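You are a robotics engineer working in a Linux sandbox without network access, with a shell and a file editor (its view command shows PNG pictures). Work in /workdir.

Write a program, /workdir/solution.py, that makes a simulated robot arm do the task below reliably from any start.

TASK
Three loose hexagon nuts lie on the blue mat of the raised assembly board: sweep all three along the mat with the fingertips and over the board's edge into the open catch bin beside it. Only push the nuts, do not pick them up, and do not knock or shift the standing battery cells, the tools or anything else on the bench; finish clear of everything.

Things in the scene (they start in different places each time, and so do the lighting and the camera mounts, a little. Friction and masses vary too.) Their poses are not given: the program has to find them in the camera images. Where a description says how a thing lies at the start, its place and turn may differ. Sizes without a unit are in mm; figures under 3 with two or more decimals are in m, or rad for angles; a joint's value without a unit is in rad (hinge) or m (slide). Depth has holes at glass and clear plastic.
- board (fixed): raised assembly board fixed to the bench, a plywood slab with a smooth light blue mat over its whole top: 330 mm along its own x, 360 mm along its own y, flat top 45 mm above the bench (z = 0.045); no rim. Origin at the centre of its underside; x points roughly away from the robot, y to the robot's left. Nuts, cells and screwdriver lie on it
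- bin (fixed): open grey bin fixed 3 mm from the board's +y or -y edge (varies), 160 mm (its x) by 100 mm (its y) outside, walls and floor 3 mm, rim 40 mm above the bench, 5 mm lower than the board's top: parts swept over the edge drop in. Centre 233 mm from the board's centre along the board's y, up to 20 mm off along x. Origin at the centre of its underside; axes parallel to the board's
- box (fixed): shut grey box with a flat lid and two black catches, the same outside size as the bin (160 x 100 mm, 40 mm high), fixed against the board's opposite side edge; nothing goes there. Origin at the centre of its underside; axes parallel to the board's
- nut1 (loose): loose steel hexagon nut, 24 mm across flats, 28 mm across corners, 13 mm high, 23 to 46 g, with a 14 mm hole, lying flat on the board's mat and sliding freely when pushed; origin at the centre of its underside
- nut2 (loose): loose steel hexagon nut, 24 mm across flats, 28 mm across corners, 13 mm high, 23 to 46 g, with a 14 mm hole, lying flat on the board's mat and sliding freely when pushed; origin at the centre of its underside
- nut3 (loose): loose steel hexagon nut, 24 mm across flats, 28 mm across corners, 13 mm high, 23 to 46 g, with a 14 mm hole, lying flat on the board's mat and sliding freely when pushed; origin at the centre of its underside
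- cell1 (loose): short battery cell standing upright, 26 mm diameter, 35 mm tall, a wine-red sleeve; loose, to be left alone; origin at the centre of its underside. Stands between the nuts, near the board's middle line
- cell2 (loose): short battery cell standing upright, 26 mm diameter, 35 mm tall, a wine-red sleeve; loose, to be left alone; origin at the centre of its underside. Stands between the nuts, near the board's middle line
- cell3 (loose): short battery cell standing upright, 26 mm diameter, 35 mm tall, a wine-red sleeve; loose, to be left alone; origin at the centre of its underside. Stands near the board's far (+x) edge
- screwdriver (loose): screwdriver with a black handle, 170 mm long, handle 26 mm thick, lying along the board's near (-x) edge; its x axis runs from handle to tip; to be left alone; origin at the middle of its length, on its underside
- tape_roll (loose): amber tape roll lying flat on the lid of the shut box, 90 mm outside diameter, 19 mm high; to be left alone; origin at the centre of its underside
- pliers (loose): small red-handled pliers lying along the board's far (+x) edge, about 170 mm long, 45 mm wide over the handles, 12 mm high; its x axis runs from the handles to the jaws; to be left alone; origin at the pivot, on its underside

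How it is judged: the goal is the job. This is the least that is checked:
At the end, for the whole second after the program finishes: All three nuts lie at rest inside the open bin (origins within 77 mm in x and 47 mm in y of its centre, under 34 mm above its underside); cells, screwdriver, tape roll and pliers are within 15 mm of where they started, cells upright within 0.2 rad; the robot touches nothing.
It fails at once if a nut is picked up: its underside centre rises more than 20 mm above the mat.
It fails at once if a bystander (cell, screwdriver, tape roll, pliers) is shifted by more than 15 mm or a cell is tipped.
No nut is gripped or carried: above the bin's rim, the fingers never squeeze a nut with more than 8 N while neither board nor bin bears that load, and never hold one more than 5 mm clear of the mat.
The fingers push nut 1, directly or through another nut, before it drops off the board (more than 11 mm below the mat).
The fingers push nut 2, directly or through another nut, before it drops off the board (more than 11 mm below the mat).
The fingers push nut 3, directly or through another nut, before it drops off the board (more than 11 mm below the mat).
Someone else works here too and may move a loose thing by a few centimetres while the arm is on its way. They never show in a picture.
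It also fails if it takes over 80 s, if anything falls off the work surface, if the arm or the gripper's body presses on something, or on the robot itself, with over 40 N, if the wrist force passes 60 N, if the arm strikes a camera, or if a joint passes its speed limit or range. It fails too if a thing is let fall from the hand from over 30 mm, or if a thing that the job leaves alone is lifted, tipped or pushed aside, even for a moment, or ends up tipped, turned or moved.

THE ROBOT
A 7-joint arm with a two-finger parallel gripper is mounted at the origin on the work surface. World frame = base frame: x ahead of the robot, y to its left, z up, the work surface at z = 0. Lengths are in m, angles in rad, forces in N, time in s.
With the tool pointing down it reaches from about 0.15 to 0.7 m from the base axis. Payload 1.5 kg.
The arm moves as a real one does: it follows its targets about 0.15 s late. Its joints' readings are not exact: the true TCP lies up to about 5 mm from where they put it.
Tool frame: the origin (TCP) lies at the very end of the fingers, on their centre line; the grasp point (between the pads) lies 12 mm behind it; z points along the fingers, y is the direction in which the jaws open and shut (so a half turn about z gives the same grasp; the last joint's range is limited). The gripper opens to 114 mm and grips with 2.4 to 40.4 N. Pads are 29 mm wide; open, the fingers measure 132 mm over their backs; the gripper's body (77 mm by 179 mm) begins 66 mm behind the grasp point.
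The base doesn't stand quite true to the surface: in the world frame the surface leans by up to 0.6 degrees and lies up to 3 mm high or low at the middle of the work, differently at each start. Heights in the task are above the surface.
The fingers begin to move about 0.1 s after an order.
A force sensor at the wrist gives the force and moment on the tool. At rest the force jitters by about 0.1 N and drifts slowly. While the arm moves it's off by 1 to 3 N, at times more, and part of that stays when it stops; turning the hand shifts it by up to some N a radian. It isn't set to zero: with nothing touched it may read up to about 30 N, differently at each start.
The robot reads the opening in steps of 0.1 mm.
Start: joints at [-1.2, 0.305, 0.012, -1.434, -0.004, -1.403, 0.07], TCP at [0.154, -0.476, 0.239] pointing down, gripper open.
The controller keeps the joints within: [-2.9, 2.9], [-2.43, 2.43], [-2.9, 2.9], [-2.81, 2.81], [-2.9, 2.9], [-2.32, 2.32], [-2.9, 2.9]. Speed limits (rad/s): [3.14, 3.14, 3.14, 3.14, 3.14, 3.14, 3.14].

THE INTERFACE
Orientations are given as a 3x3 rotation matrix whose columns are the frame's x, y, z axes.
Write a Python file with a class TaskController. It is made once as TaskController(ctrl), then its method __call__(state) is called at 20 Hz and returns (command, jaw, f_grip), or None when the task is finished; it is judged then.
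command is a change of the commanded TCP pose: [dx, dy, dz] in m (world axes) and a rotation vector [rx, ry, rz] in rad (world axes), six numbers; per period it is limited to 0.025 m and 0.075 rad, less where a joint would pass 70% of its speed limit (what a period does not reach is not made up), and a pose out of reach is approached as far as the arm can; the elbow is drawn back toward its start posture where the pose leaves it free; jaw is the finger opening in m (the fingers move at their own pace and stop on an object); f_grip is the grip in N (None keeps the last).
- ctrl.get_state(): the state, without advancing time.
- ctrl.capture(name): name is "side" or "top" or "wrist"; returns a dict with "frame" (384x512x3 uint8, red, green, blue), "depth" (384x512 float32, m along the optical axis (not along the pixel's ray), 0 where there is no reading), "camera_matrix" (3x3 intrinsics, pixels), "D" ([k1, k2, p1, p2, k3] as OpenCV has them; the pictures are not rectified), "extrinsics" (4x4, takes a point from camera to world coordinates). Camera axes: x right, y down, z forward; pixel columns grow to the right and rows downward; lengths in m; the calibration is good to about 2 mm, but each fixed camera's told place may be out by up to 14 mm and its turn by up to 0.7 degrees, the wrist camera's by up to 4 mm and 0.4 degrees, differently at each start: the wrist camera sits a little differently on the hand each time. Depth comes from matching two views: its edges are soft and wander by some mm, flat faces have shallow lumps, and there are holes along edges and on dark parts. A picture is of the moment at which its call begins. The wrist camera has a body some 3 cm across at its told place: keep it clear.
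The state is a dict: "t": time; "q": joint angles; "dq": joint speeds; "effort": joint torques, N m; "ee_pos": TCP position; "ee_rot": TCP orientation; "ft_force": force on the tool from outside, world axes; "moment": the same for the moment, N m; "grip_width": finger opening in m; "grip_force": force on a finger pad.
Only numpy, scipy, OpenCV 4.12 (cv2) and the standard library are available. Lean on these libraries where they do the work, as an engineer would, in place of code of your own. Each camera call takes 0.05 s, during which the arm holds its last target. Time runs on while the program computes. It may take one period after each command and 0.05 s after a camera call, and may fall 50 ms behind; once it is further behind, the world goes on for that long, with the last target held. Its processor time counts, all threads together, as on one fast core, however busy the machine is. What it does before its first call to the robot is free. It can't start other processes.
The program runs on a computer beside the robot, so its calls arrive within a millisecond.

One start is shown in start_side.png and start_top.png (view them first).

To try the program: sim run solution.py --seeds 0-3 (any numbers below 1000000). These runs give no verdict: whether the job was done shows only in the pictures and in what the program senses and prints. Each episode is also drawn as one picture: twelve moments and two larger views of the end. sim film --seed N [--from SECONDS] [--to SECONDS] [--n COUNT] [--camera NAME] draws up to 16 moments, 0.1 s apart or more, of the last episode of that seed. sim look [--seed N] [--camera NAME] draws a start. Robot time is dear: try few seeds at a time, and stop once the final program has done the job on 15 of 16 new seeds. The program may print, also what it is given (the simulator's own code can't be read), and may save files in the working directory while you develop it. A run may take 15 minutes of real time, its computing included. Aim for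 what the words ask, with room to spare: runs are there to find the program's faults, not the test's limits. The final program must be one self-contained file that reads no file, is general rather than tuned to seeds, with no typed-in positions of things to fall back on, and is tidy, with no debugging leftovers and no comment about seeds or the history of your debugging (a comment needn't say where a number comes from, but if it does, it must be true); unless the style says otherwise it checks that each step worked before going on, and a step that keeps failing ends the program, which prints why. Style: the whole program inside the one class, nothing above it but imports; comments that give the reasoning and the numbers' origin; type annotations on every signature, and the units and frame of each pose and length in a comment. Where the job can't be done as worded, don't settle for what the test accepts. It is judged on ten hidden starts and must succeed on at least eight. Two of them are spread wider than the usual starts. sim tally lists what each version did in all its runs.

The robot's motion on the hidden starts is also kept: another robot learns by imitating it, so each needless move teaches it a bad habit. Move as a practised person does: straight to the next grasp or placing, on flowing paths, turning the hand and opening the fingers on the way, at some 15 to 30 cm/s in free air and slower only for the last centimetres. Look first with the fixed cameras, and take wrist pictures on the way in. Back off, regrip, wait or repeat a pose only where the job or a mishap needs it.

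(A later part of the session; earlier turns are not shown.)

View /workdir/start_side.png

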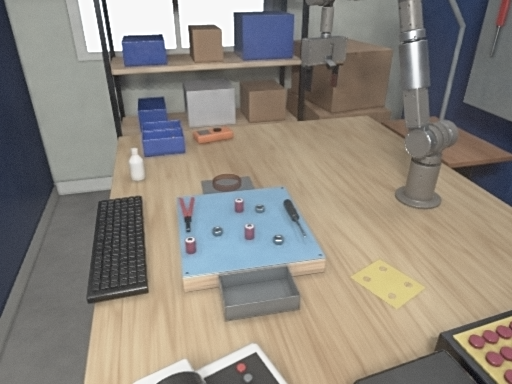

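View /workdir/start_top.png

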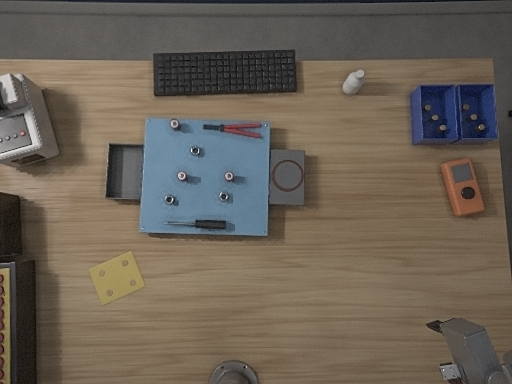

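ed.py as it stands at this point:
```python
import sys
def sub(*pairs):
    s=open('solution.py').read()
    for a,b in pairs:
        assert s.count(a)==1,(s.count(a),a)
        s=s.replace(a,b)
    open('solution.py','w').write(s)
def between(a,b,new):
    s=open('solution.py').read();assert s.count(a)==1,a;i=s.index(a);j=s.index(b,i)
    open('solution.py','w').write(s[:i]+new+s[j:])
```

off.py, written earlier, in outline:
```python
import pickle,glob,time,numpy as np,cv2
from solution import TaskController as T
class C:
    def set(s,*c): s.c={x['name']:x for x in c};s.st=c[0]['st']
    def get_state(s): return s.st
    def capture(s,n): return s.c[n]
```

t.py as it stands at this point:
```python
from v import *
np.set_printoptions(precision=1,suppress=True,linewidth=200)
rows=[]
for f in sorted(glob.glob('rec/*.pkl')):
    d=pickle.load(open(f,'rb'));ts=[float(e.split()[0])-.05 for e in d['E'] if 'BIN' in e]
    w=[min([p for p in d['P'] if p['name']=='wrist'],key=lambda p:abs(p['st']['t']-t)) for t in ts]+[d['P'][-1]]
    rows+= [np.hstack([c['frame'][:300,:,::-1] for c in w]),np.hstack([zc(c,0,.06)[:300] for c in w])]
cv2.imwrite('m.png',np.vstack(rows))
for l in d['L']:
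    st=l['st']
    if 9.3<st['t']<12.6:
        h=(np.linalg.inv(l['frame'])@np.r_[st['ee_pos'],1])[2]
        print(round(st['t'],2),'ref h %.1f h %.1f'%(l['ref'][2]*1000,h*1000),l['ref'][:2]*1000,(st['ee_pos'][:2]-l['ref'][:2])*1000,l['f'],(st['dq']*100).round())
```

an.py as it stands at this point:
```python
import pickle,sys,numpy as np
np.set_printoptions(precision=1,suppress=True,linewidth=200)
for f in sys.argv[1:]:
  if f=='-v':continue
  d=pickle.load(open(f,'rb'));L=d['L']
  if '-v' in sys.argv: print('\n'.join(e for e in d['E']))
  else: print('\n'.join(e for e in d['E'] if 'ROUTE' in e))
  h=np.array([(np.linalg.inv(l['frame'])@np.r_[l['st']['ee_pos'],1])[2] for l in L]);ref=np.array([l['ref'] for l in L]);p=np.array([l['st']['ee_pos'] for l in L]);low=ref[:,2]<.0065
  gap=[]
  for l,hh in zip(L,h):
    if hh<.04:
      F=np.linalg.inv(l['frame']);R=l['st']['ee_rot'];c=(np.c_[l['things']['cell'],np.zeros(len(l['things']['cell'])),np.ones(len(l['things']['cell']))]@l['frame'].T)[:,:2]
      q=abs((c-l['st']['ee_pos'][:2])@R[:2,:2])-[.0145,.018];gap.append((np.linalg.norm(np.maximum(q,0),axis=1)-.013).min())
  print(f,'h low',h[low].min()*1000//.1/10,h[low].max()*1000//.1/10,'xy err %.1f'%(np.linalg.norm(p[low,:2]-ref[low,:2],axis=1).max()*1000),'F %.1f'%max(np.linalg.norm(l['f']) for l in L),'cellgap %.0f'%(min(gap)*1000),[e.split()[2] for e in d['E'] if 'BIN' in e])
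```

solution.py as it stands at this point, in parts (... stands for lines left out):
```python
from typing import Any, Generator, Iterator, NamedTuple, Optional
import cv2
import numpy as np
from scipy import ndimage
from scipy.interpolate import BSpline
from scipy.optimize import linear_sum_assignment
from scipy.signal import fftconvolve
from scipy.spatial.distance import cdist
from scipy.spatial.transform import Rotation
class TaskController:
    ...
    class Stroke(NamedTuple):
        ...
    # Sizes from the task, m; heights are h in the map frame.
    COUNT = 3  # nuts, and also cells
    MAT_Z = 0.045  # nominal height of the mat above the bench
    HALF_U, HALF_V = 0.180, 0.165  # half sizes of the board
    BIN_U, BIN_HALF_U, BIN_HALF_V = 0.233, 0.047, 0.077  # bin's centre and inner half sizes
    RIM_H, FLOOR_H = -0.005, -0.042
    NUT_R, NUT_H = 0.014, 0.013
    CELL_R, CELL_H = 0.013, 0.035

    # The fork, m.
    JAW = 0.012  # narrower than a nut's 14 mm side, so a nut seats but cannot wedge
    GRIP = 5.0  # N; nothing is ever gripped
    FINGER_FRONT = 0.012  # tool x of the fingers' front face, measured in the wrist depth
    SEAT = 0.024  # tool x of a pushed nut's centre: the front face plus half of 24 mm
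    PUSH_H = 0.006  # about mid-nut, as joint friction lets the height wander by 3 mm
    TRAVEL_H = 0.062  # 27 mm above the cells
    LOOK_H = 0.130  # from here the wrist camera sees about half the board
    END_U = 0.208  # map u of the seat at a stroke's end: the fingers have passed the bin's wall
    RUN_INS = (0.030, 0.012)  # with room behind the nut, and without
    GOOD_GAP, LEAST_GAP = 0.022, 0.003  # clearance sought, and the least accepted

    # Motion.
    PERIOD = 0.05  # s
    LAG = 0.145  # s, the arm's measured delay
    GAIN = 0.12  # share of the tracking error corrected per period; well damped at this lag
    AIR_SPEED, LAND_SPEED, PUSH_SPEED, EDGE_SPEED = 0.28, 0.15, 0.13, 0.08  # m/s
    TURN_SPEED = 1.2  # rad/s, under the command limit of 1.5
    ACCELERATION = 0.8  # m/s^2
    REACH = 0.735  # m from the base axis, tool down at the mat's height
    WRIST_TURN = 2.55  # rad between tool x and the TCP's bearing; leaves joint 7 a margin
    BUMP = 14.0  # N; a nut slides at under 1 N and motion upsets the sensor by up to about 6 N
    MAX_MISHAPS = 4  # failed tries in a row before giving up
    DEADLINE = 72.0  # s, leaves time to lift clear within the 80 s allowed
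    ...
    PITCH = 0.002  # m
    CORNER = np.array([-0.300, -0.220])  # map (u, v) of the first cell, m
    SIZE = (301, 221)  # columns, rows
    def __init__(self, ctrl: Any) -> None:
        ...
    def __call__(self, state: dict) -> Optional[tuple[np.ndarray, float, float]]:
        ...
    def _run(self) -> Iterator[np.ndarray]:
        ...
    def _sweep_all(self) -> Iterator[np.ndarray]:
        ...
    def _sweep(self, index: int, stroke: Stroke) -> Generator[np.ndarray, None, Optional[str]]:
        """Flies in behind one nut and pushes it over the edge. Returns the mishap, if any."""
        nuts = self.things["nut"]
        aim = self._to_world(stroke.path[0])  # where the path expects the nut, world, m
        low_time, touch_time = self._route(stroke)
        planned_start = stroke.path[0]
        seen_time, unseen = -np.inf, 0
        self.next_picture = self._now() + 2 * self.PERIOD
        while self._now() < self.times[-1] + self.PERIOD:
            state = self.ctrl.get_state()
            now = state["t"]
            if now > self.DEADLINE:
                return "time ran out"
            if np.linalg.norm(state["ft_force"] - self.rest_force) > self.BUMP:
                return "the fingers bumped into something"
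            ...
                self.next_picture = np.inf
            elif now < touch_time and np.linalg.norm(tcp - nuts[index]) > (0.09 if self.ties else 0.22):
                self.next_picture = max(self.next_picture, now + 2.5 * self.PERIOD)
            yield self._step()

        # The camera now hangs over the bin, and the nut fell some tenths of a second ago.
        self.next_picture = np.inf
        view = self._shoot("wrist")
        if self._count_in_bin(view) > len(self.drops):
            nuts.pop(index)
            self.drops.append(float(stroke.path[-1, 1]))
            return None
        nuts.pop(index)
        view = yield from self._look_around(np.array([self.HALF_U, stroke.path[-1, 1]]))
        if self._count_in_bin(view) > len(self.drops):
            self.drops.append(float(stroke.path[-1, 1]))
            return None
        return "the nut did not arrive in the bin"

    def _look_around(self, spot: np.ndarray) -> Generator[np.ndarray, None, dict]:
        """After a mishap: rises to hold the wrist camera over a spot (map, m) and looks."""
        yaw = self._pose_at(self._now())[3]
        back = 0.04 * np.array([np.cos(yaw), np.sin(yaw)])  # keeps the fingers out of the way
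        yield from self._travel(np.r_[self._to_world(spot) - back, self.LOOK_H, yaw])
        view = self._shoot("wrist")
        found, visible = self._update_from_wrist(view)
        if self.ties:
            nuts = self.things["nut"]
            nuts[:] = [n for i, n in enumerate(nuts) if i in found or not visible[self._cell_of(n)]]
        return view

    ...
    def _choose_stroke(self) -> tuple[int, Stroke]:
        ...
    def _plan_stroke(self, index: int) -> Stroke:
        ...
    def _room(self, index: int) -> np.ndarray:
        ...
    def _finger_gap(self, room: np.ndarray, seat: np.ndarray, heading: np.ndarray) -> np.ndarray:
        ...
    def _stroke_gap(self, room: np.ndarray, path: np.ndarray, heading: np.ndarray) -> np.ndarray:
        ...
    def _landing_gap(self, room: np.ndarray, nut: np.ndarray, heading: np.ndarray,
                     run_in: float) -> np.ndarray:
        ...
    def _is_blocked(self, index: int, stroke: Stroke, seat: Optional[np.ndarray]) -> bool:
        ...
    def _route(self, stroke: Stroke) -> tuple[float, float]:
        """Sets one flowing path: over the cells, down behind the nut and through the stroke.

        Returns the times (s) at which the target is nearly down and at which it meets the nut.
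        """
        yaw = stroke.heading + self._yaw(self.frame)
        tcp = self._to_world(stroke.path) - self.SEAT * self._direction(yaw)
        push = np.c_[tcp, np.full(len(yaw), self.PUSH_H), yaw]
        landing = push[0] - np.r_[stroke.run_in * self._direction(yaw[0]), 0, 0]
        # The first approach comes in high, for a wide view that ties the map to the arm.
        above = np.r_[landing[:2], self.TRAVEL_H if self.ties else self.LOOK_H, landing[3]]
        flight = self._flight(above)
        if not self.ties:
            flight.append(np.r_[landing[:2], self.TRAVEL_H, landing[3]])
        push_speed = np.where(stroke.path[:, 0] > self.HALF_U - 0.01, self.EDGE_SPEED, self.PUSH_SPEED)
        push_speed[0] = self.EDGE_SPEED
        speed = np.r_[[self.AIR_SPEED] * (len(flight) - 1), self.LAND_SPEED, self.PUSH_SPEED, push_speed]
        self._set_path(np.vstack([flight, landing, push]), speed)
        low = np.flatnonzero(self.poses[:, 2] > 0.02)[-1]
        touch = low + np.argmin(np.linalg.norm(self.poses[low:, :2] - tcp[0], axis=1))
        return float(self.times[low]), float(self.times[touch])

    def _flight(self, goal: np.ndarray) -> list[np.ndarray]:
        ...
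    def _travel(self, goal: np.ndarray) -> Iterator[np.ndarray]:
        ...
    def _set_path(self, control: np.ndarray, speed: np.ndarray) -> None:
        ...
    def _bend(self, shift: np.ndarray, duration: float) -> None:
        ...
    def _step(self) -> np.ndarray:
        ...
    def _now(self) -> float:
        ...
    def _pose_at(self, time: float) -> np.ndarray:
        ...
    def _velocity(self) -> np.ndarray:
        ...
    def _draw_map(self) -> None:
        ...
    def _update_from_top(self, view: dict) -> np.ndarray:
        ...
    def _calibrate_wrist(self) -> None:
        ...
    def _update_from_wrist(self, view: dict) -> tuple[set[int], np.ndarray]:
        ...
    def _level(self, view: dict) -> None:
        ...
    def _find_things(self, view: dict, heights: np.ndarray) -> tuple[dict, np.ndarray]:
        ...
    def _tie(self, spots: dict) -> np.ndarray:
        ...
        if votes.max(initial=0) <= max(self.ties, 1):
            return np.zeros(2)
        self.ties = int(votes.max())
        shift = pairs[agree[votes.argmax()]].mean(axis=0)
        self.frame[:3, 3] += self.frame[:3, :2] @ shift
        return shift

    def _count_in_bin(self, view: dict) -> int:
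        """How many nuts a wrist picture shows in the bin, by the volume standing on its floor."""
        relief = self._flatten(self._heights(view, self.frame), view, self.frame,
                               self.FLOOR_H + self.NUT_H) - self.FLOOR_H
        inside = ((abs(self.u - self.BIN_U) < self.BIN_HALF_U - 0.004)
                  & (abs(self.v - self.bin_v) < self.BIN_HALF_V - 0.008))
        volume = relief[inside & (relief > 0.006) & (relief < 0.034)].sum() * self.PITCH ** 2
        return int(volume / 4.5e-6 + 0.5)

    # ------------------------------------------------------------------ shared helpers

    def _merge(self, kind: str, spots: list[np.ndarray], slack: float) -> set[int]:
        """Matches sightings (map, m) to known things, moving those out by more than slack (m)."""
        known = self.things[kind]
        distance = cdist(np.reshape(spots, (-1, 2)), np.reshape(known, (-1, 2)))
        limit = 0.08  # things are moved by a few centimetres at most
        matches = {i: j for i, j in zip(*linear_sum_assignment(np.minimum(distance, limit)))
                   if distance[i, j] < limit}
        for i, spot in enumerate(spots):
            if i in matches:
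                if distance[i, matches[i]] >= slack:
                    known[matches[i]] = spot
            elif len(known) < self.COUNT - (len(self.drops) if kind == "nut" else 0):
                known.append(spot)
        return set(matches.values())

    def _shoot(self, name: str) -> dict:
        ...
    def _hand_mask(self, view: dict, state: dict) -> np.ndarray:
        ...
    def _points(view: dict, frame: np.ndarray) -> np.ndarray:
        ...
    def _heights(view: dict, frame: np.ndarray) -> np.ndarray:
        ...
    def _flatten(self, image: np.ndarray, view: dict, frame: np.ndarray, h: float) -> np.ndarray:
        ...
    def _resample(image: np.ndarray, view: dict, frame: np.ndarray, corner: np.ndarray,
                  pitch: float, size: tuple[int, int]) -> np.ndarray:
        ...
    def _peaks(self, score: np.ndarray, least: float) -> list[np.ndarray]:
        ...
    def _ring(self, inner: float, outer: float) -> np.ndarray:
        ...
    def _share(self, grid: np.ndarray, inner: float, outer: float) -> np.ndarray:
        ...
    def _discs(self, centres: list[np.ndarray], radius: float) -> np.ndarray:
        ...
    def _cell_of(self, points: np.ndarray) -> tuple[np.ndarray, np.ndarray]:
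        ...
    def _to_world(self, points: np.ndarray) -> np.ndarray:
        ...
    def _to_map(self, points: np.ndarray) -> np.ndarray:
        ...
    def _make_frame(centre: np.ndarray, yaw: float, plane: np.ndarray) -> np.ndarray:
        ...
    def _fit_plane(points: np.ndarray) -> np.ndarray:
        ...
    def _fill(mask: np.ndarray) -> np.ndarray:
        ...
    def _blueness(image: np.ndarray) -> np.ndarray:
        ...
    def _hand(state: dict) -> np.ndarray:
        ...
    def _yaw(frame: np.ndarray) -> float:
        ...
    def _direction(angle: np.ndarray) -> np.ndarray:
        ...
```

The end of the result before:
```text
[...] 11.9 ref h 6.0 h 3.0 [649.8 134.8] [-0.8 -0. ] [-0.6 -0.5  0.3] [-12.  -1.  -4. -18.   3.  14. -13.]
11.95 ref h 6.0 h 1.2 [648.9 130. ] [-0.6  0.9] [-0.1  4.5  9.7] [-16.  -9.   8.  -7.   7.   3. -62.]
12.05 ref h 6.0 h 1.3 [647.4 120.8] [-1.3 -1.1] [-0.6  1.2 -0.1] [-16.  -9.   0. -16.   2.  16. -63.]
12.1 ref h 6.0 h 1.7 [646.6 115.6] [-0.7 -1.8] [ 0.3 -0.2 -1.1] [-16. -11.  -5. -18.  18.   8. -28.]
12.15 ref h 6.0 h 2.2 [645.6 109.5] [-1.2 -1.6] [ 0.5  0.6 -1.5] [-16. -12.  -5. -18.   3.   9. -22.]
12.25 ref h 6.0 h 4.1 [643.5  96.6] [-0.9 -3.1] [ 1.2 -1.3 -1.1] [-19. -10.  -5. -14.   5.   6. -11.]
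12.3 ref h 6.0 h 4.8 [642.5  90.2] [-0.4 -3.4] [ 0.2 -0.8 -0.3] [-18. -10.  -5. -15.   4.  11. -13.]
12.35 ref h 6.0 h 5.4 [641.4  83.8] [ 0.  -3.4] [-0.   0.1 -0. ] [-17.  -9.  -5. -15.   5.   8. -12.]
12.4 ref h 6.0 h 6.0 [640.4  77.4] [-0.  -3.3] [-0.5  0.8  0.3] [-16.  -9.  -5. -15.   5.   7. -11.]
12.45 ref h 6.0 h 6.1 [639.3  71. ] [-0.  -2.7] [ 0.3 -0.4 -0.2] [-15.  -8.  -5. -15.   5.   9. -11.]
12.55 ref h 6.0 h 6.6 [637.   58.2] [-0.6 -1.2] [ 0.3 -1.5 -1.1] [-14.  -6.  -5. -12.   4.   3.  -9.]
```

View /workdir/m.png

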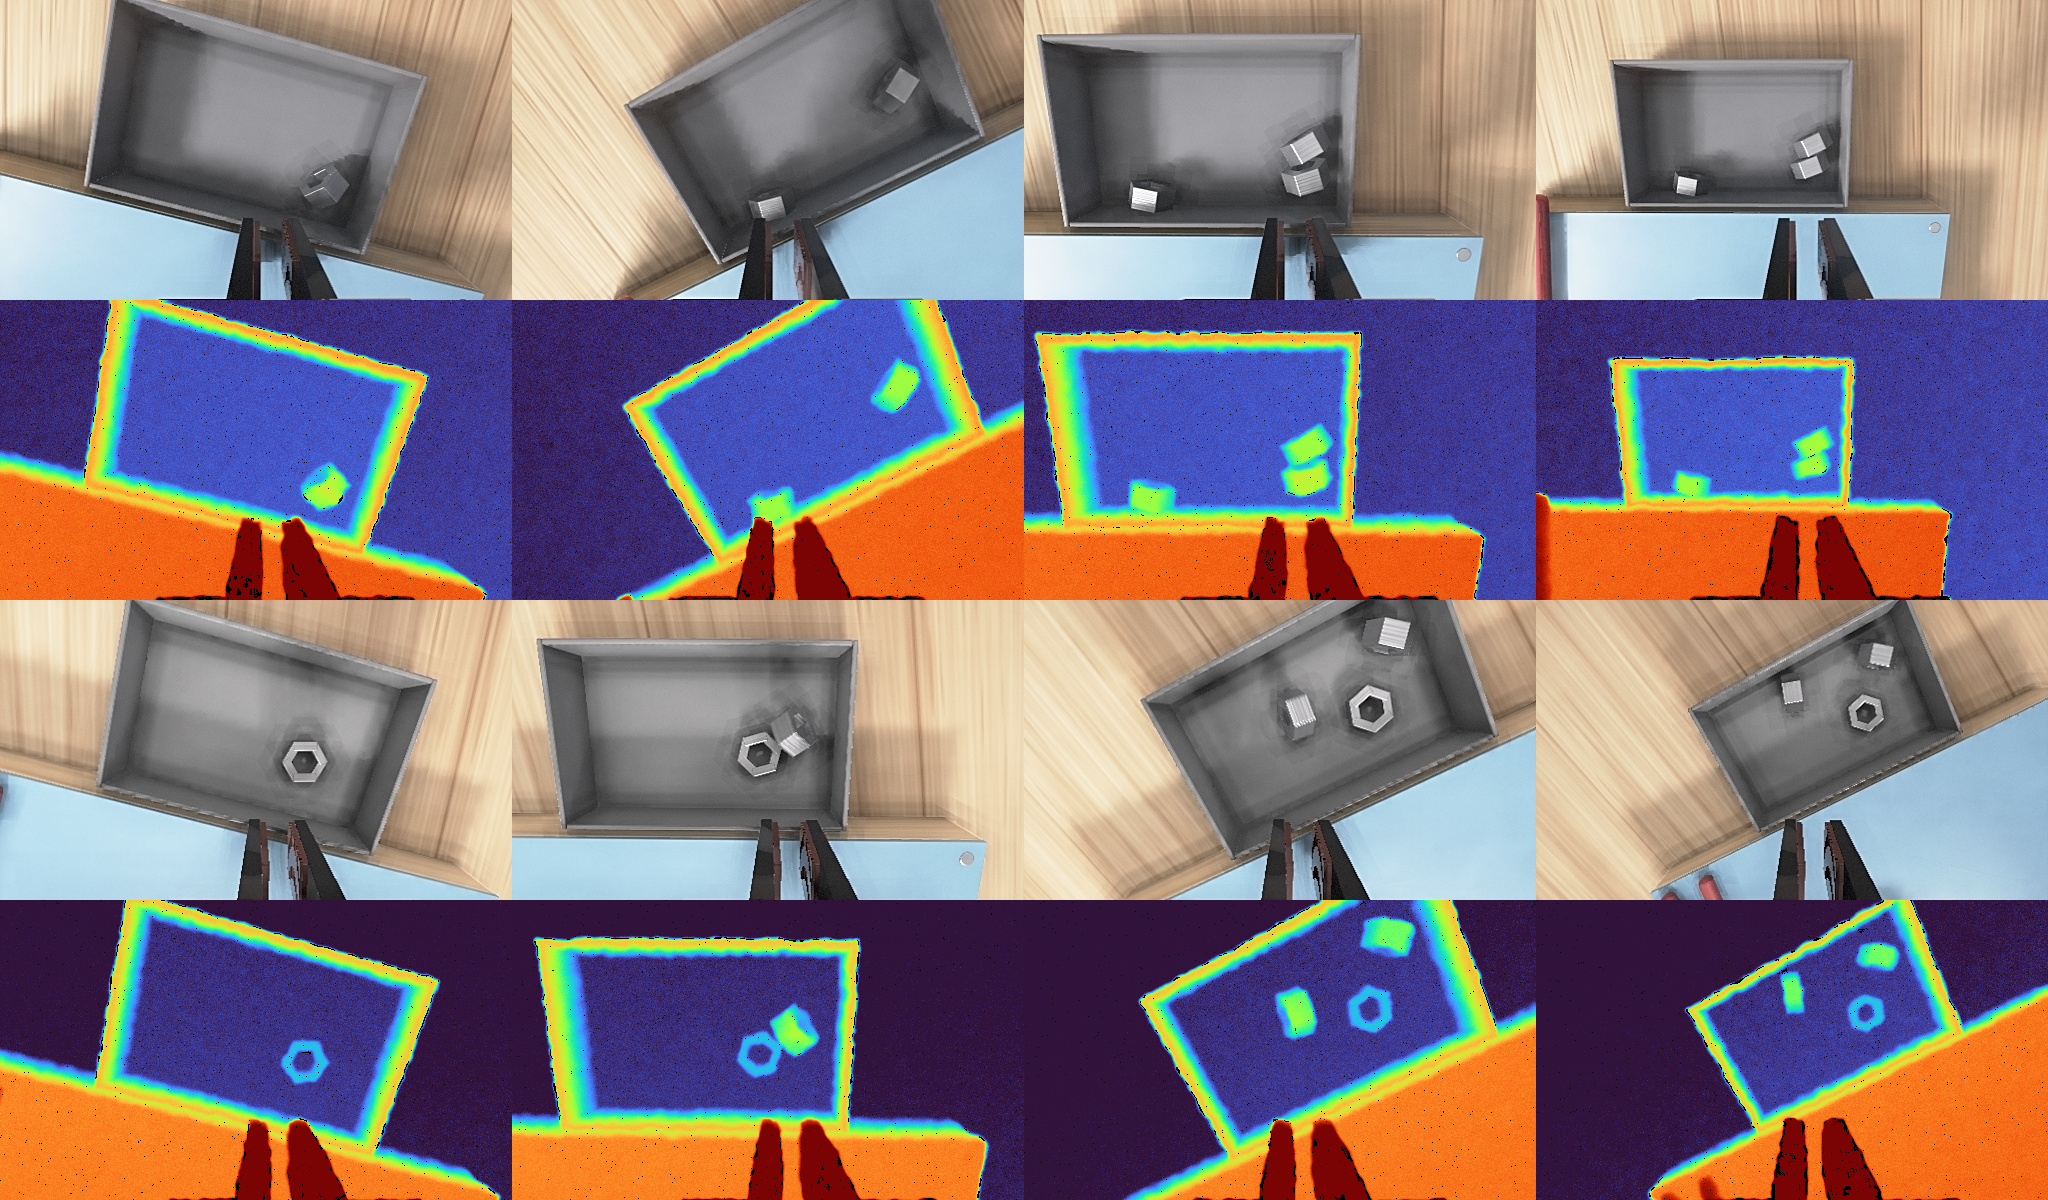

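```bash
cd /workdir; python3 - <<'E'
from ed import *
between("    def _count_in_bin(","    # ------------------------------------------------------------------ shared",'''    def _count_in_bin(self, view: dict) -> float:
        """How many nuts' worth of the bin's floor is covered in a wrist picture."""
        u, v, h = np.moveaxis(self._points(view, self.frame), 2, 0)
        # The margins leave out the walls, whose feet are blurred in depth.
        covered = ((abs(u - self.BIN_U) < self.BIN_HALF_U - 0.005)
                   & (abs(v - self.bin_v) < self.BIN_HALF_V - 0.008)
                   & (h > self.FLOOR_H + 0.009) & (h < self.RIM_H))
        area = np.sum((view["depth"][covered] / view["camera_matrix"][0, 0]) ** 2)
        return float(area / self.NUT_AREA)

''')
sub(("    CELL_R, CELL_H = 0.013, 0.035","    NUT_AREA = 3.5e-4  # m^2 seen from above, much the same lying flat or on edge\n    CELL_H = 0.035"),
("                known.append(spot)\n","                matches[i] = len(known)\n                known.append(spot)\n"),
("    PUSH_H = 0.006  # about mid-nut, as joint friction lets the height wander by 3 mm\n","    PUSH_H = 0.007  # mid-nut, as joint friction lets the height wander by 3 mm\n    SAG = 0.003  # the arm dips by about 4 mm where a descent turns into a push\n"),
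("SEAT = 0.024  # tool x of a pushed nut's centre: the front face plus half of 24 mm","SEAT = 0.023  # tool x of a pushed nut's centre, measured likewise"),
("0.28, 0.15, 0.13, 0.08","0.28, 0.15, 0.13, 0.09"),
("        push = np.c_[tcp, np.full(len(yaw), self.PUSH_H), yaw]\n","        gone = np.linalg.norm(stroke.path - stroke.path[0], axis=1)\n        push = np.c_[tcp, self.PUSH_H + np.interp(gone, [0.01, 0.06], [self.SAG, 0]), yaw]\n"),
("""        push_speed = np.where(stroke.path[:, 0] > self.HALF_U - 0.01, self.EDGE_SPEED, self.PUSH_SPEED)
        push_speed[0] = self.EDGE_SPEED
        speed = np.r_[[self.AIR_SPEED] * (len(flight) - 1), self.LAND_SPEED, self.PUSH_SPEED, push_speed]
""","""        speed = np.r_[[self.AIR_SPEED] * (len(flight) - 1), self.LAND_SPEED, self.PUSH_SPEED,
                      self.TOUCH_SPEED, [self.PUSH_SPEED] * (len(push) - 1)]
"""),("PUSH_SPEED, EDGE_SPEED","PUSH_SPEED, TOUCH_SPEED"),
("""        view = self._shoot("wrist")
        if self._count_in_bin(view) > len(self.drops):""","""        view = self._shoot("wrist")
        if self._count_in_bin(view) > len(self.drops) + 0.35:"""),
("""        if self._count_in_bin(view) > len(self.drops):
            self.drops""","""        if self._count_in_bin(view) > len(self.drops) + 0.35:
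            self.drops"""),
("while self._now() < self.times[-1] + self.PERIOD:","while self._now() < self.times[-1] + 2 * self.PERIOD:"))
E
cat > t.py <<'E'
from off import *
for f in sorted(glob.glob('rec/*.pkl')):
    d=pickle.load(open(f,'rb'));ts=[float(e.split()[0])-.05 for e in d['E'] if 'BIN' in e]
    w=[min([p for p in d['P'] if p['name']=='wrist'],key=lambda p:abs(p['st']['t']-t)) for t in ts]+[d['P'][-1]]
    c=C();t=T(c);t.mount=d['mount'];t.bin_v=d['bin_v'];o=[]
    for p in w:
        t.frame=min(d['L'],key=lambda l:abs(l['st']['t']-p['st']['t']))['frame'];c.set(p);o.append(t._count_in_bin(t._shoot('wrist')))
    print(f,np.round(o,2))
E
python3 t.py; sed -i 's/ref\[:,2\]<.0065/ref[:,2]<.0105/' an.py; sed -i "s/BIN %s'%(s._now(),r)/BIN %.2f'%(s._now(),r)/" mk.sh; sh mk.sh; rm rec/*; sim run dev.py --seeds 5-8; python3 an.py rec/*.pkl
```

```text
rec/3893049.pkl [1.3  1.9  3.19 2.95]
rec/3955806.pkl [0.92 2.27 3.39 3.32]
seed 5: ran (14.45 s, 0.05 s of it while the program computed)
  peaks (forces smoothed over 0.04 s; joint_speed as a share of its limit): {'wrist_N': 1.77, 'joint_speed': 0.44}
  printed:
    Done: all three nuts were swept into the bin.
    rec/3936156.pkl mount [-0.0042 -0.0012 -0.0007] bin_v 0.018 tie [-0.     0.001 -0.002]
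seed 6: ran (16.1 s, 0.05 s of it while the program computed)
  peaks (forces smoothed over 0.04 s; joint_speed as a share of its limit): {'wrist_N': 1.73, 'joint_speed': 0.38}
  printed:
    Done: all three nuts were swept into the bin.
    rec/4256382.pkl mount [-0.001  -0.0014  0.0035] bin_v -0.016 tie [ 0.002  0.004 -0.005]
seed 7: ran (15.7 s, 0.05 s of it while the program computed)
  peaks (forces smoothed over 0.04 s; joint_speed as a share of its limit): {'wrist_N': 1.97, 'joint_speed': 0.32}
  printed:
    Done: all three nuts were swept into the bin.
    rec/3684731.pkl mount [-0.0011  0.0009  0.0018] bin_v 0.009 tie [-0.     0.007  0.005]
seed 8: ran (15.78 s, 0.08 s of it while the program computed)
  peaks (forces smoothed over 0.04 s; joint_speed as a share of its limit): {'wrist_N': 1.74, 'joint_speed': 0.3}
  printed:
    Done: all three nuts were swept into the bin.
    rec/4194347.pkl mount [-0.0002  0.001   0.0015] bin_v -0.014 tie [-0.002  0.008 -0.001]
seed 5 drawn, picture: /workdir/pics/film_10_5.png
seed 6 drawn, picture: /workdir/pics/film_10_6.png
seed 7 drawn, picture: /workdir/pics/film_10_7.png
seed 8 drawn, picture: /workdir/pics/film_10_8.png
4 run
0.15 ROUTE from [ 0.075 -0.07 ] to [ 0.208 -0.021] head [17. 28.] [0.03  0.021 0.152] low/touch/end 3.00 3.31 4.49
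4.70 ROUTE from [-0.022  0.061] to [0.208 0.024] head [  0. -14.] [0.03  0.021 0.239] low/touch/end 6.43 6.73 8.63
8.85 ROUTE from [-0.083 -0.059] to [ 0.208 -0.006] head [-8. 28.] [0.03  0.023 0.327] low/touch/end 10.76 11.07 13.49
rec/3684731.pkl h low 4.7 10.1 xy err 4.2 F 4.1 cellgap 22 ['1.28', '1.91', '2.99']
0.10 ROUTE from [0.082 0.067] to [0.208 0.033] head [-17. -14.] [0.03  0.029 0.132] low/touch/end 3.15 3.45 4.54
4.75 ROUTE from [ 0.075 -0.064] to [0.208 0.003] head [28. 28.] [0.03  0.03  0.151] low/touch/end 6.20 6.51 7.75
7.95 ROUTE from [-0.056  0.054] to [0.208 0.063] head [8. 0.] [0.03  0.022 0.281] low/touch/end 9.76 10.07 12.19
rec/3936156.pkl h low 4.1 11.0 xy err 5.9 F 3.5 cellgap 22 ['1.48', '1.88', '2.66']
0.18 ROUTE from [0.08  0.065] to [0.208 0.016] head [-17. -28.] [0.03  0.027 0.145] low/touch/end 3.28 3.58 4.73
4.93 ROUTE from [-0.026 -0.061] to [ 0.208 -0.029] head [-0. 14.] [0.03  0.023 0.241] low/touch/end 6.66 6.97 8.91
9.13 ROUTE from [-0.058  0.073] to [0.208 0.001] head [ -0. -28.] [0.03  0.022 0.304] low/touch/end 11.00 11.31 13.55
rec/4194347.pkl h low 3.8 10.1 xy err 6.5 F 5.9 cellgap 25 ['1.24', '2.23', '3.40']
0.15 ROUTE from [0.091 0.076] to [0.208 0.014] head [ -8. -28.] [0.03  0.027 0.152] low/touch/end 3.17 3.48 4.64
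4.85 ROUTE from [-0.059  0.056] to [ 0.208 -0.016] head [  8. -28.] [0.03  0.019 0.311] low/touch/end 6.66 6.96 9.31
9.55 ROUTE from [-0.063 -0.061] to [ 0.208 -0.046] head [-0. 14.] [0.03  0.023 0.281] low/touch/end 11.39 11.69 13.90
rec/4256382.pkl h low 3.6 11.4 xy err 6.1 F 4.0 cellgap 24 ['1.11', '1.97', '3.06']
```

```bash
cd /workdir; cat >> an.py <<'E'
  t0=L[0]['things'];print('   first',(t0['nut']*1000).round().tolist(),'cells moved',(np.linalg.norm(L[-1]['things']['cell'][:len(t0['cell'])]-t0['cell'],axis=1)*1000).round())
E
mkdir -p old; mv rec/* old/; sim run dev.py --seeds 10-15 | grep -v "drawn\|printed"; python3 an.py rec/*.pkl; python3 an.py old/*.pkl | grep first
```

```text
seed 10: ran (15.01 s, 0.06 s of it while the program computed)
  peaks (forces smoothed over 0.04 s; joint_speed as a share of its limit): {'wrist_N': 1.53, 'joint_speed': 0.33}
    Done: all three nuts were swept into the bin.
    rec/4291631.pkl mount [ 0.001   0.0024 -0.0018] bin_v -0.004 tie [ 0.001  0.003 -0.004]
seed 11: ran (15.2 s, 0.05 s of it while the program computed)
  peaks (forces smoothed over 0.04 s; joint_speed as a share of its limit): {'wrist_N': 2.3, 'joint_speed': 0.3}
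    Done: all three nuts were swept into the bin.
    rec/3812975.pkl mount [ 0.0017 -0.0017 -0.0007] bin_v 0.015 tie [ 0.015 -0.    -0.003]
seed 12: ran (16.5 s)
  peaks (forces smoothed over 0.04 s; joint_speed as a share of its limit): {'wrist_N': 1.65, 'joint_speed': 0.35}
    Done: all three nuts were swept into the bin.
    rec/3909097.pkl mount [-0.0025  0.0002  0.0032] bin_v 0.016 tie [-0.002 -0.004  0.003]
seed 13: ran (17.0 s, 0.05 s of it while the program computed)
  peaks (forces smoothed over 0.04 s; joint_speed as a share of its limit): {'wrist_N': 1.82, 'joint_speed': 0.33}
    Done: all three nuts were swept into the bin.
    rec/4247192.pkl mount [-0.0013 -0.0025  0.0022] bin_v 0.017 tie [-0.013 -0.005 -0.007]
seed 14: ran (15.05 s, 0.05 s of it while the program computed)
  peaks (forces smoothed over 0.04 s; joint_speed as a share of its limit): {'wrist_N': 2.13, 'joint_speed': 0.31}
    Done: all three nuts were swept into the bin.
    rec/4078381.pkl mount [ 0.0003 -0.0009  0.0011] bin_v -0.003 tie [ 0.001 -0.011 -0.001]
seed 15: ran (16.35 s)
  peaks (forces smoothed over 0.04 s; joint_speed as a share of its limit): {'wrist_N': 1.54, 'joint_speed': 0.36}
    Done: all three nuts were swept into the bin.
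    rec/3930711.pkl mount [-0.0017  0.0035  0.0029] bin_v -0.006 tie [-0.004 -0.006 -0.006]
6 run
0.15 ROUTE from [0.091 0.067] to [0.208 0.03 ] head [-17. -14.] [0.03  0.03  0.125] low/touch/end 2.94 3.24 4.28
4.50 ROUTE from [ 0.01  -0.062] to [ 0.208 -0.015] head [ 8. 14.] [0.03  0.023 0.211] low/touch/end 6.12 6.43 8.08
8.30 ROUTE from [-0.092  0.073] to [0.208 0.06 ] head [-0.  0.] [0.03  0.025 0.316] low/touch/end 10.27 10.57 12.97
rec/3812975.pkl h low 4.5 10.9 xy err 4.8 F 4.0 cellgap 25 ['1.38', '2.11', '2.96']
   first [[91.0, 67.0], [11.0, -61.0], [-91.0, 73.0]] cells moved [2. 3. 2.]
0.10 ROUTE from [ 0.08  -0.073] to [ 0.208 -0.014] head [ 8. 28.] [0.03  0.023 0.156] low/touch/end 3.29 3.60 4.80
5.05 ROUTE from [-0.061 -0.056] to [0.208 0.016] head [-0. 28.] [0.03  0.018 0.315] low/touch/end 6.86 7.17 9.47
9.70 ROUTE from [-0.085  0.078] to [0.208 0.046] head [ -8. -14.] [0.03  0.023 0.304] low/touch/end 11.63 11.93 14.30
rec/3909097.pkl h low 4.2 11.0 xy err 4.8 F 4.0 cellgap 20 ['1.32', '2.18', '3.11']
   first [[80.0, -73.0], [-61.0, -56.0], [-84.0, 79.0]] cells moved [2. 0. 2.]
0.10 ROUTE from [0.076 0.071] to [0.208 0.024] head [-17. -28.] [0.03  0.025 0.149] low/touch/end 3.53 3.84 5.01
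5.25 ROUTE from [-0.008 -0.081] to [ 0.208 -0.021] head [ 8. 14.] [0.03  0.023 0.227] low/touch/end 6.97 7.28 9.10
9.30 ROUTE from [-0.098  0.053] to [ 0.208 -0.006] head [  8. -28.] [0.03  0.023 0.336] low/touch/end 11.27 11.58 14.12
rec/3930711.pkl h low 5.1 10.2 xy err 7.3 F 4.3 cellgap 24 ['1.27', '2.12', '3.22']
   first [[76.0, 71.0], [-100.0, 55.0], [-7.0, -80.0]] cells moved [3. 2. 2.]
0.10 ROUTE from [0.099 0.064] to [0.208 0.012] head [-28. -28.] [0.03  0.025 0.123] low/touch/end 2.97 3.28 4.29
4.50 ROUTE from [ 0.009 -0.078] to [ 0.208 -0.033] head [ 0. 14.] [0.03  0.024 0.215] low/touch/end 6.13 6.43 8.10
8.30 ROUTE from [-0.078  0.061] to [0.208 0.042] head [  8. -14.] [0.03  0.024 0.306] low/touch/end 10.21 10.52 12.83
rec/4078381.pkl h low 5.2 11.6 xy err 4.6 F 3.7 cellgap 23 ['1.47', '2.56', '2.81']
   first [[99.0, 64.0], [-80.0, 62.0], [11.0, -77.0]] cells moved [2. 2. 4.]
0.15 ROUTE from [ 0.058 -0.069] to [ 0.208 -0.013] head [17. 28.] [0.03  0.028 0.168] low/touch/end 3.22 3.53 4.85
5.05 ROUTE from [-0.091 -0.076] to [0.208 0.017] head [ 0. 28.] [0.03  0.021 0.32 ] low/touch/end 6.98 7.29 9.83
10.05 ROUTE from [-0.097  0.074] to [0.208 0.047] head [  0. -14.] [0.03  0.023 0.315] low/touch/end 12.01 12.32 14.79
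rec/4247192.pkl h low 4.6 11.6 xy err 4.8 F 3.6 cellgap 26 ['1.17', '2.42', '3.90']
   first [[-91.0, -76.0], [58.0, -69.0], [-96.0, 76.0]] cells moved [3. 1. 1.]
0.16 ROUTE from [ 0.058 -0.062] to [ 0.208 -0.019] head [17. 14.] [0.03  0.021 0.158] low/touch/end 3.09 3.40 4.69
4.91 ROUTE from [0.038 0.076] to [0.208 0.026] head [-17. -14.] [0.03  0.022 0.184] low/touch/end 6.45 6.76 8.21
8.46 ROUTE from [-0.059 -0.061] to [ 0.208 -0.049] head [ 0. -0.] [0.03  0.022 0.284] low/touch/end 10.30 10.60 12.76
rec/4291631.pkl h low 4.8 10.5 xy err 4.6 F 3.9 cellgap 24 ['1.54', '2.60', '3.01']
   first [[39.0, 76.0], [-57.0, -61.0], [58.0, -62.0]] cells moved [1. 1. 0.]
   first [[-81.0, -61.0], [75.0, -70.0], [-22.0, 59.0]] cells moved [1. 2. 5.]
   first [[-55.0, 56.0], [82.0, 67.0], [75.0, -63.0]] cells moved [3. 0. 0.]
   first [[-25.0, -60.0], [80.0, 65.0], [-58.0, 75.0]] cells moved [1. 2. 3.]
   first [[-63.0, -59.0], [91.0, 76.0], [-59.0, 57.0]] cells moved [2. 2. 2.]
```

```bash
cd /workdir; sim film --seed 13 --from 14.2 --to 15.7 --n 16 --camera wrist
cat > t.py <<'E'
from off import *
from scipy.optimize import least_squares
rng=np.random.default_rng(0);Q=[];X=[];bad=[];G=[]
for f in sorted(glob.glob('rec/*.pkl')+glob.glob('old/*.pkl')):
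    d=pickle.load(open(f,'rb'));Q+=[l['st']['q'] for l in d['L']];X+=[l['st']['ee_pos'] for l in d['L']]
    c=C();t=T(c);c.set(d['P'][1]);t._draw_map();v=t._shoot('top')
    b=t._blueness(cv2.GaussianBlur(t._flatten(v['frame'],v,t.frame,0),(0,0),2));m=t.on_board&~t._discs(t.things['nut']+t.things['cell'],.04)&(abs(t.v)<.1)&(abs(t.u)<.165)
    print(f,round(t.mat_blue,3),np.percentile(b[m],[1,99]),t.frame[:2,3],[x[1:] for x in t.dbg])
    t.tools=d['tools'];t.frame=d['L'][-1]['frame'];base={k:[x.copy() for x in v] for k,v in t.things.items()}
    for k in range(40):
        t.things={k:[x.copy() for x in v] for k,v in base.items()};kind='nut' if k%4 else 'cell';i=rng.integers(3 if kind=='nut' else 2)
        a=rng.uniform(0,7);p=t.things[kind].pop(i)+rng.uniform(.02,.045)*t._direction(a)
        if t._room(-1)[t._cell_of(p)]<.014+.005: continue
        t.things[kind].append(p);t.drops=[];g=[];S=[];keep={k:list(v) for k,v in t.things.items()}
        while t.things['nut']:
            try: i,s=t._choose_stroke()
            except RuntimeError: g.append(-1);S.append(t._plan_stroke(0));break
            g.append(s.clearance);S.append(s);t.things['nut'].pop(i);t.drops.append(s.path[-1,1])
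        G.append(min(g));t.things=keep
        if min(g)<.006: bad.append((min(g),draw(t,S)[40:400,100:]))
G=np.array(G);print(len(G),[(x,(G<x).mean().round(3)) for x in(0,.006,.01,.015)])
bad=[b[1] for b in sorted(bad,key=lambda b:b[0])][:12];bad+=[bad[0]*0]*(12-len(bad));cv2.imwrite('m.png',np.vstack([np.hstack(bad[i:i+4]) for i in(0,4,8)]))
Q=np.array(Q);X=np.array(X);r=np.hypot(X[:,0],X[:,1]);print('q range',Q.min(0),Q.max(0),r.max())
s=least_squares(lambda x:np.hypot(r,X[:,2]+x[0])-np.sqrt(x[1]+x[2]*np.cos(Q[:,3]+x[3])),[.1,.3,.3,0]);print(s.x,s.fun.std(),[np.sqrt(s.x[1]+s.x[2]-(z+s.x[0])**2) for z in(.05,.11,.175)])
E
OMP_NUM_THREADS=1 python3 t.py; ls -t pics | head -1
```

View /workdir/m.png

```text
picture: /workdir/pics/part_0_13.png
old/3684731.pkl 0.194 [0.192  0.2019] [0.5333 0.0264] [(0.94, 0.94, 0.036), (0.87, 0.96, 0.036), (0.78, 0.52, 0.011), (0.72, 0.54, 0.008), (0.71, 0.95, 0.038), (0.65, 0.61, 0.007)]
old/3936156.pkl 0.197 [0.1896 0.2057] [ 0.5817 -0.0076] [(0.88, 0.86, 0.035), (0.85, 0.93, 0.035), (0.66, 0.46, 0.015), (0.64, 0.57, 0.013), (0.64, 1.03, 0.038), (0.59, 0.39, 0.01)]
old/4194347.pkl 0.192 [0.187  0.1986] [0.5971 0.0182] [(0.9, 1.1, 0.039), (0.87, 1.09, 0.038), (0.77, 0.58, 0.015), (0.72, 0.59, 0.01), (0.71, 1.11, 0.036), (0.67, 0.68, 0.015)]
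old/4256382.pkl 0.189 [0.1757 0.1958] [ 0.5424 -0.0516] [(0.92, 1.06, 0.037), (0.87, 1.03, 0.035), (0.79, 0.52, 0.01), (0.78, 0.56, 0.012), (0.73, 0.5, 0.012), (0.51, 1.06, 0.034)]
rec/3812975.pkl 0.189 [0.1854 0.1959] [ 0.513  -0.0898] [(0.9, 1.06, 0.038), (0.87, 1.0, 0.037), (0.84, 0.44, 0.01), (0.81, 0.44, 0.011), (0.77, 0.5, 0.012), (0.53, 1.14, 0.038)]
rec/3909097.pkl 0.196 [0.1862 0.2034] [0.5312 0.1343] [(0.86, 1.0, 0.039), (0.84, 0.5, 0.011), (0.84, 1.12, 0.038), (0.78, 0.58, 0.011), (0.74, 0.49, 0.01), (0.65, 1.26, 0.034)]
rec/3930711.pkl 0.171 [0.1483 0.1806] [0.5243 0.1476] [(0.91, 1.14, 0.039), (0.84, 1.3, 0.035), (0.78, 0.53, 0.009), (0.73, 0.6, 0.014), (0.71, 0.49, 0.009), (0.52, 1.47, 0.04)]
rec/4078381.pkl 0.199 [0.1927 0.2043] [ 0.5041 -0.1151] [(0.87, 1.01, 0.036), (0.83, 1.01, 0.037), (0.73, 0.47, 0.011), (0.73, 1.16, 0.033), (0.72, 0.46, 0.013), (0.65, 0.57, 0.014)]
rec/4247192.pkl 0.19 [0.1713 0.1998] [0.529  0.0794] [(0.93, 1.06, 0.038), (0.84, 1.18, 0.035), (0.8, 0.46, 0.013), (0.81, 0.51, 0.011), (0.76, 0.49, 0.009), (0.48, 1.29, 0.038)]
rec/4291631.pkl 0.186 [0.1764 0.1918] [0.5666 0.0051] [(0.95, 1.0, 0.033), (0.93, 0.95, 0.034), (0.61, 0.5, 0.015), (0.59, 0.57, 0.007), (0.59, 0.54, 0.011), (0.52, 0.94, 0.04)]
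375 [(0, np.float64(0.069)), (0.006, np.float64(0.101)), (0.01, np.float64(0.168)), (0.015, np.float64(0.304))]
q range [-1.2024 -0.0918 -0.0645 -2.0066 -0.2471 -1.4028 -2.3124] [ 0.5922  0.8242  0.5375 -1.0304  0.0334 -0.8555  2.3079] 0.6830269875537015
[ 0.1125  0.4131  0.3321 -0.2371] 0.0062534445991832615 [np.float64(0.8478171900087778), np.float64(0.8340862236682436), np.float64(0.8139755254849417)]
part_0_13.png
```

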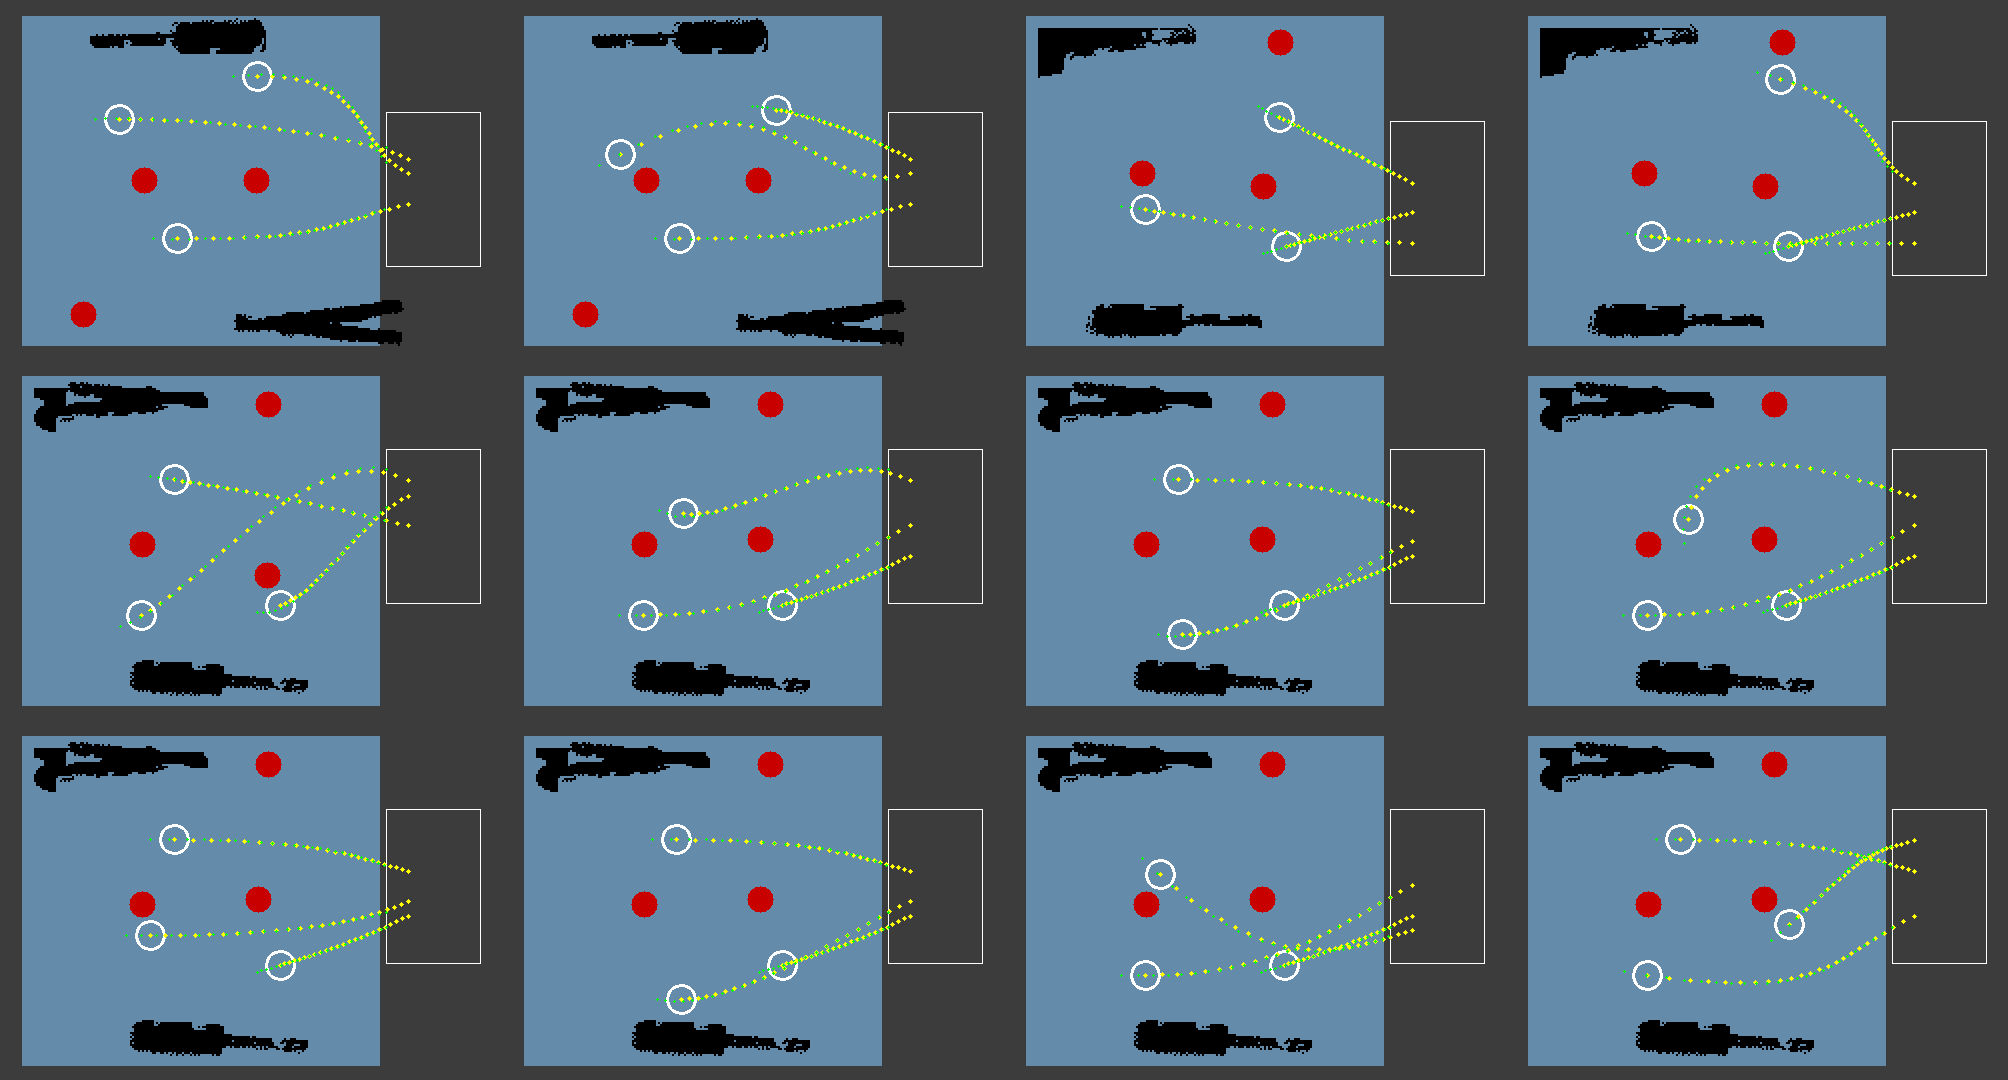

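View /workdir/pics/part_0_13.png

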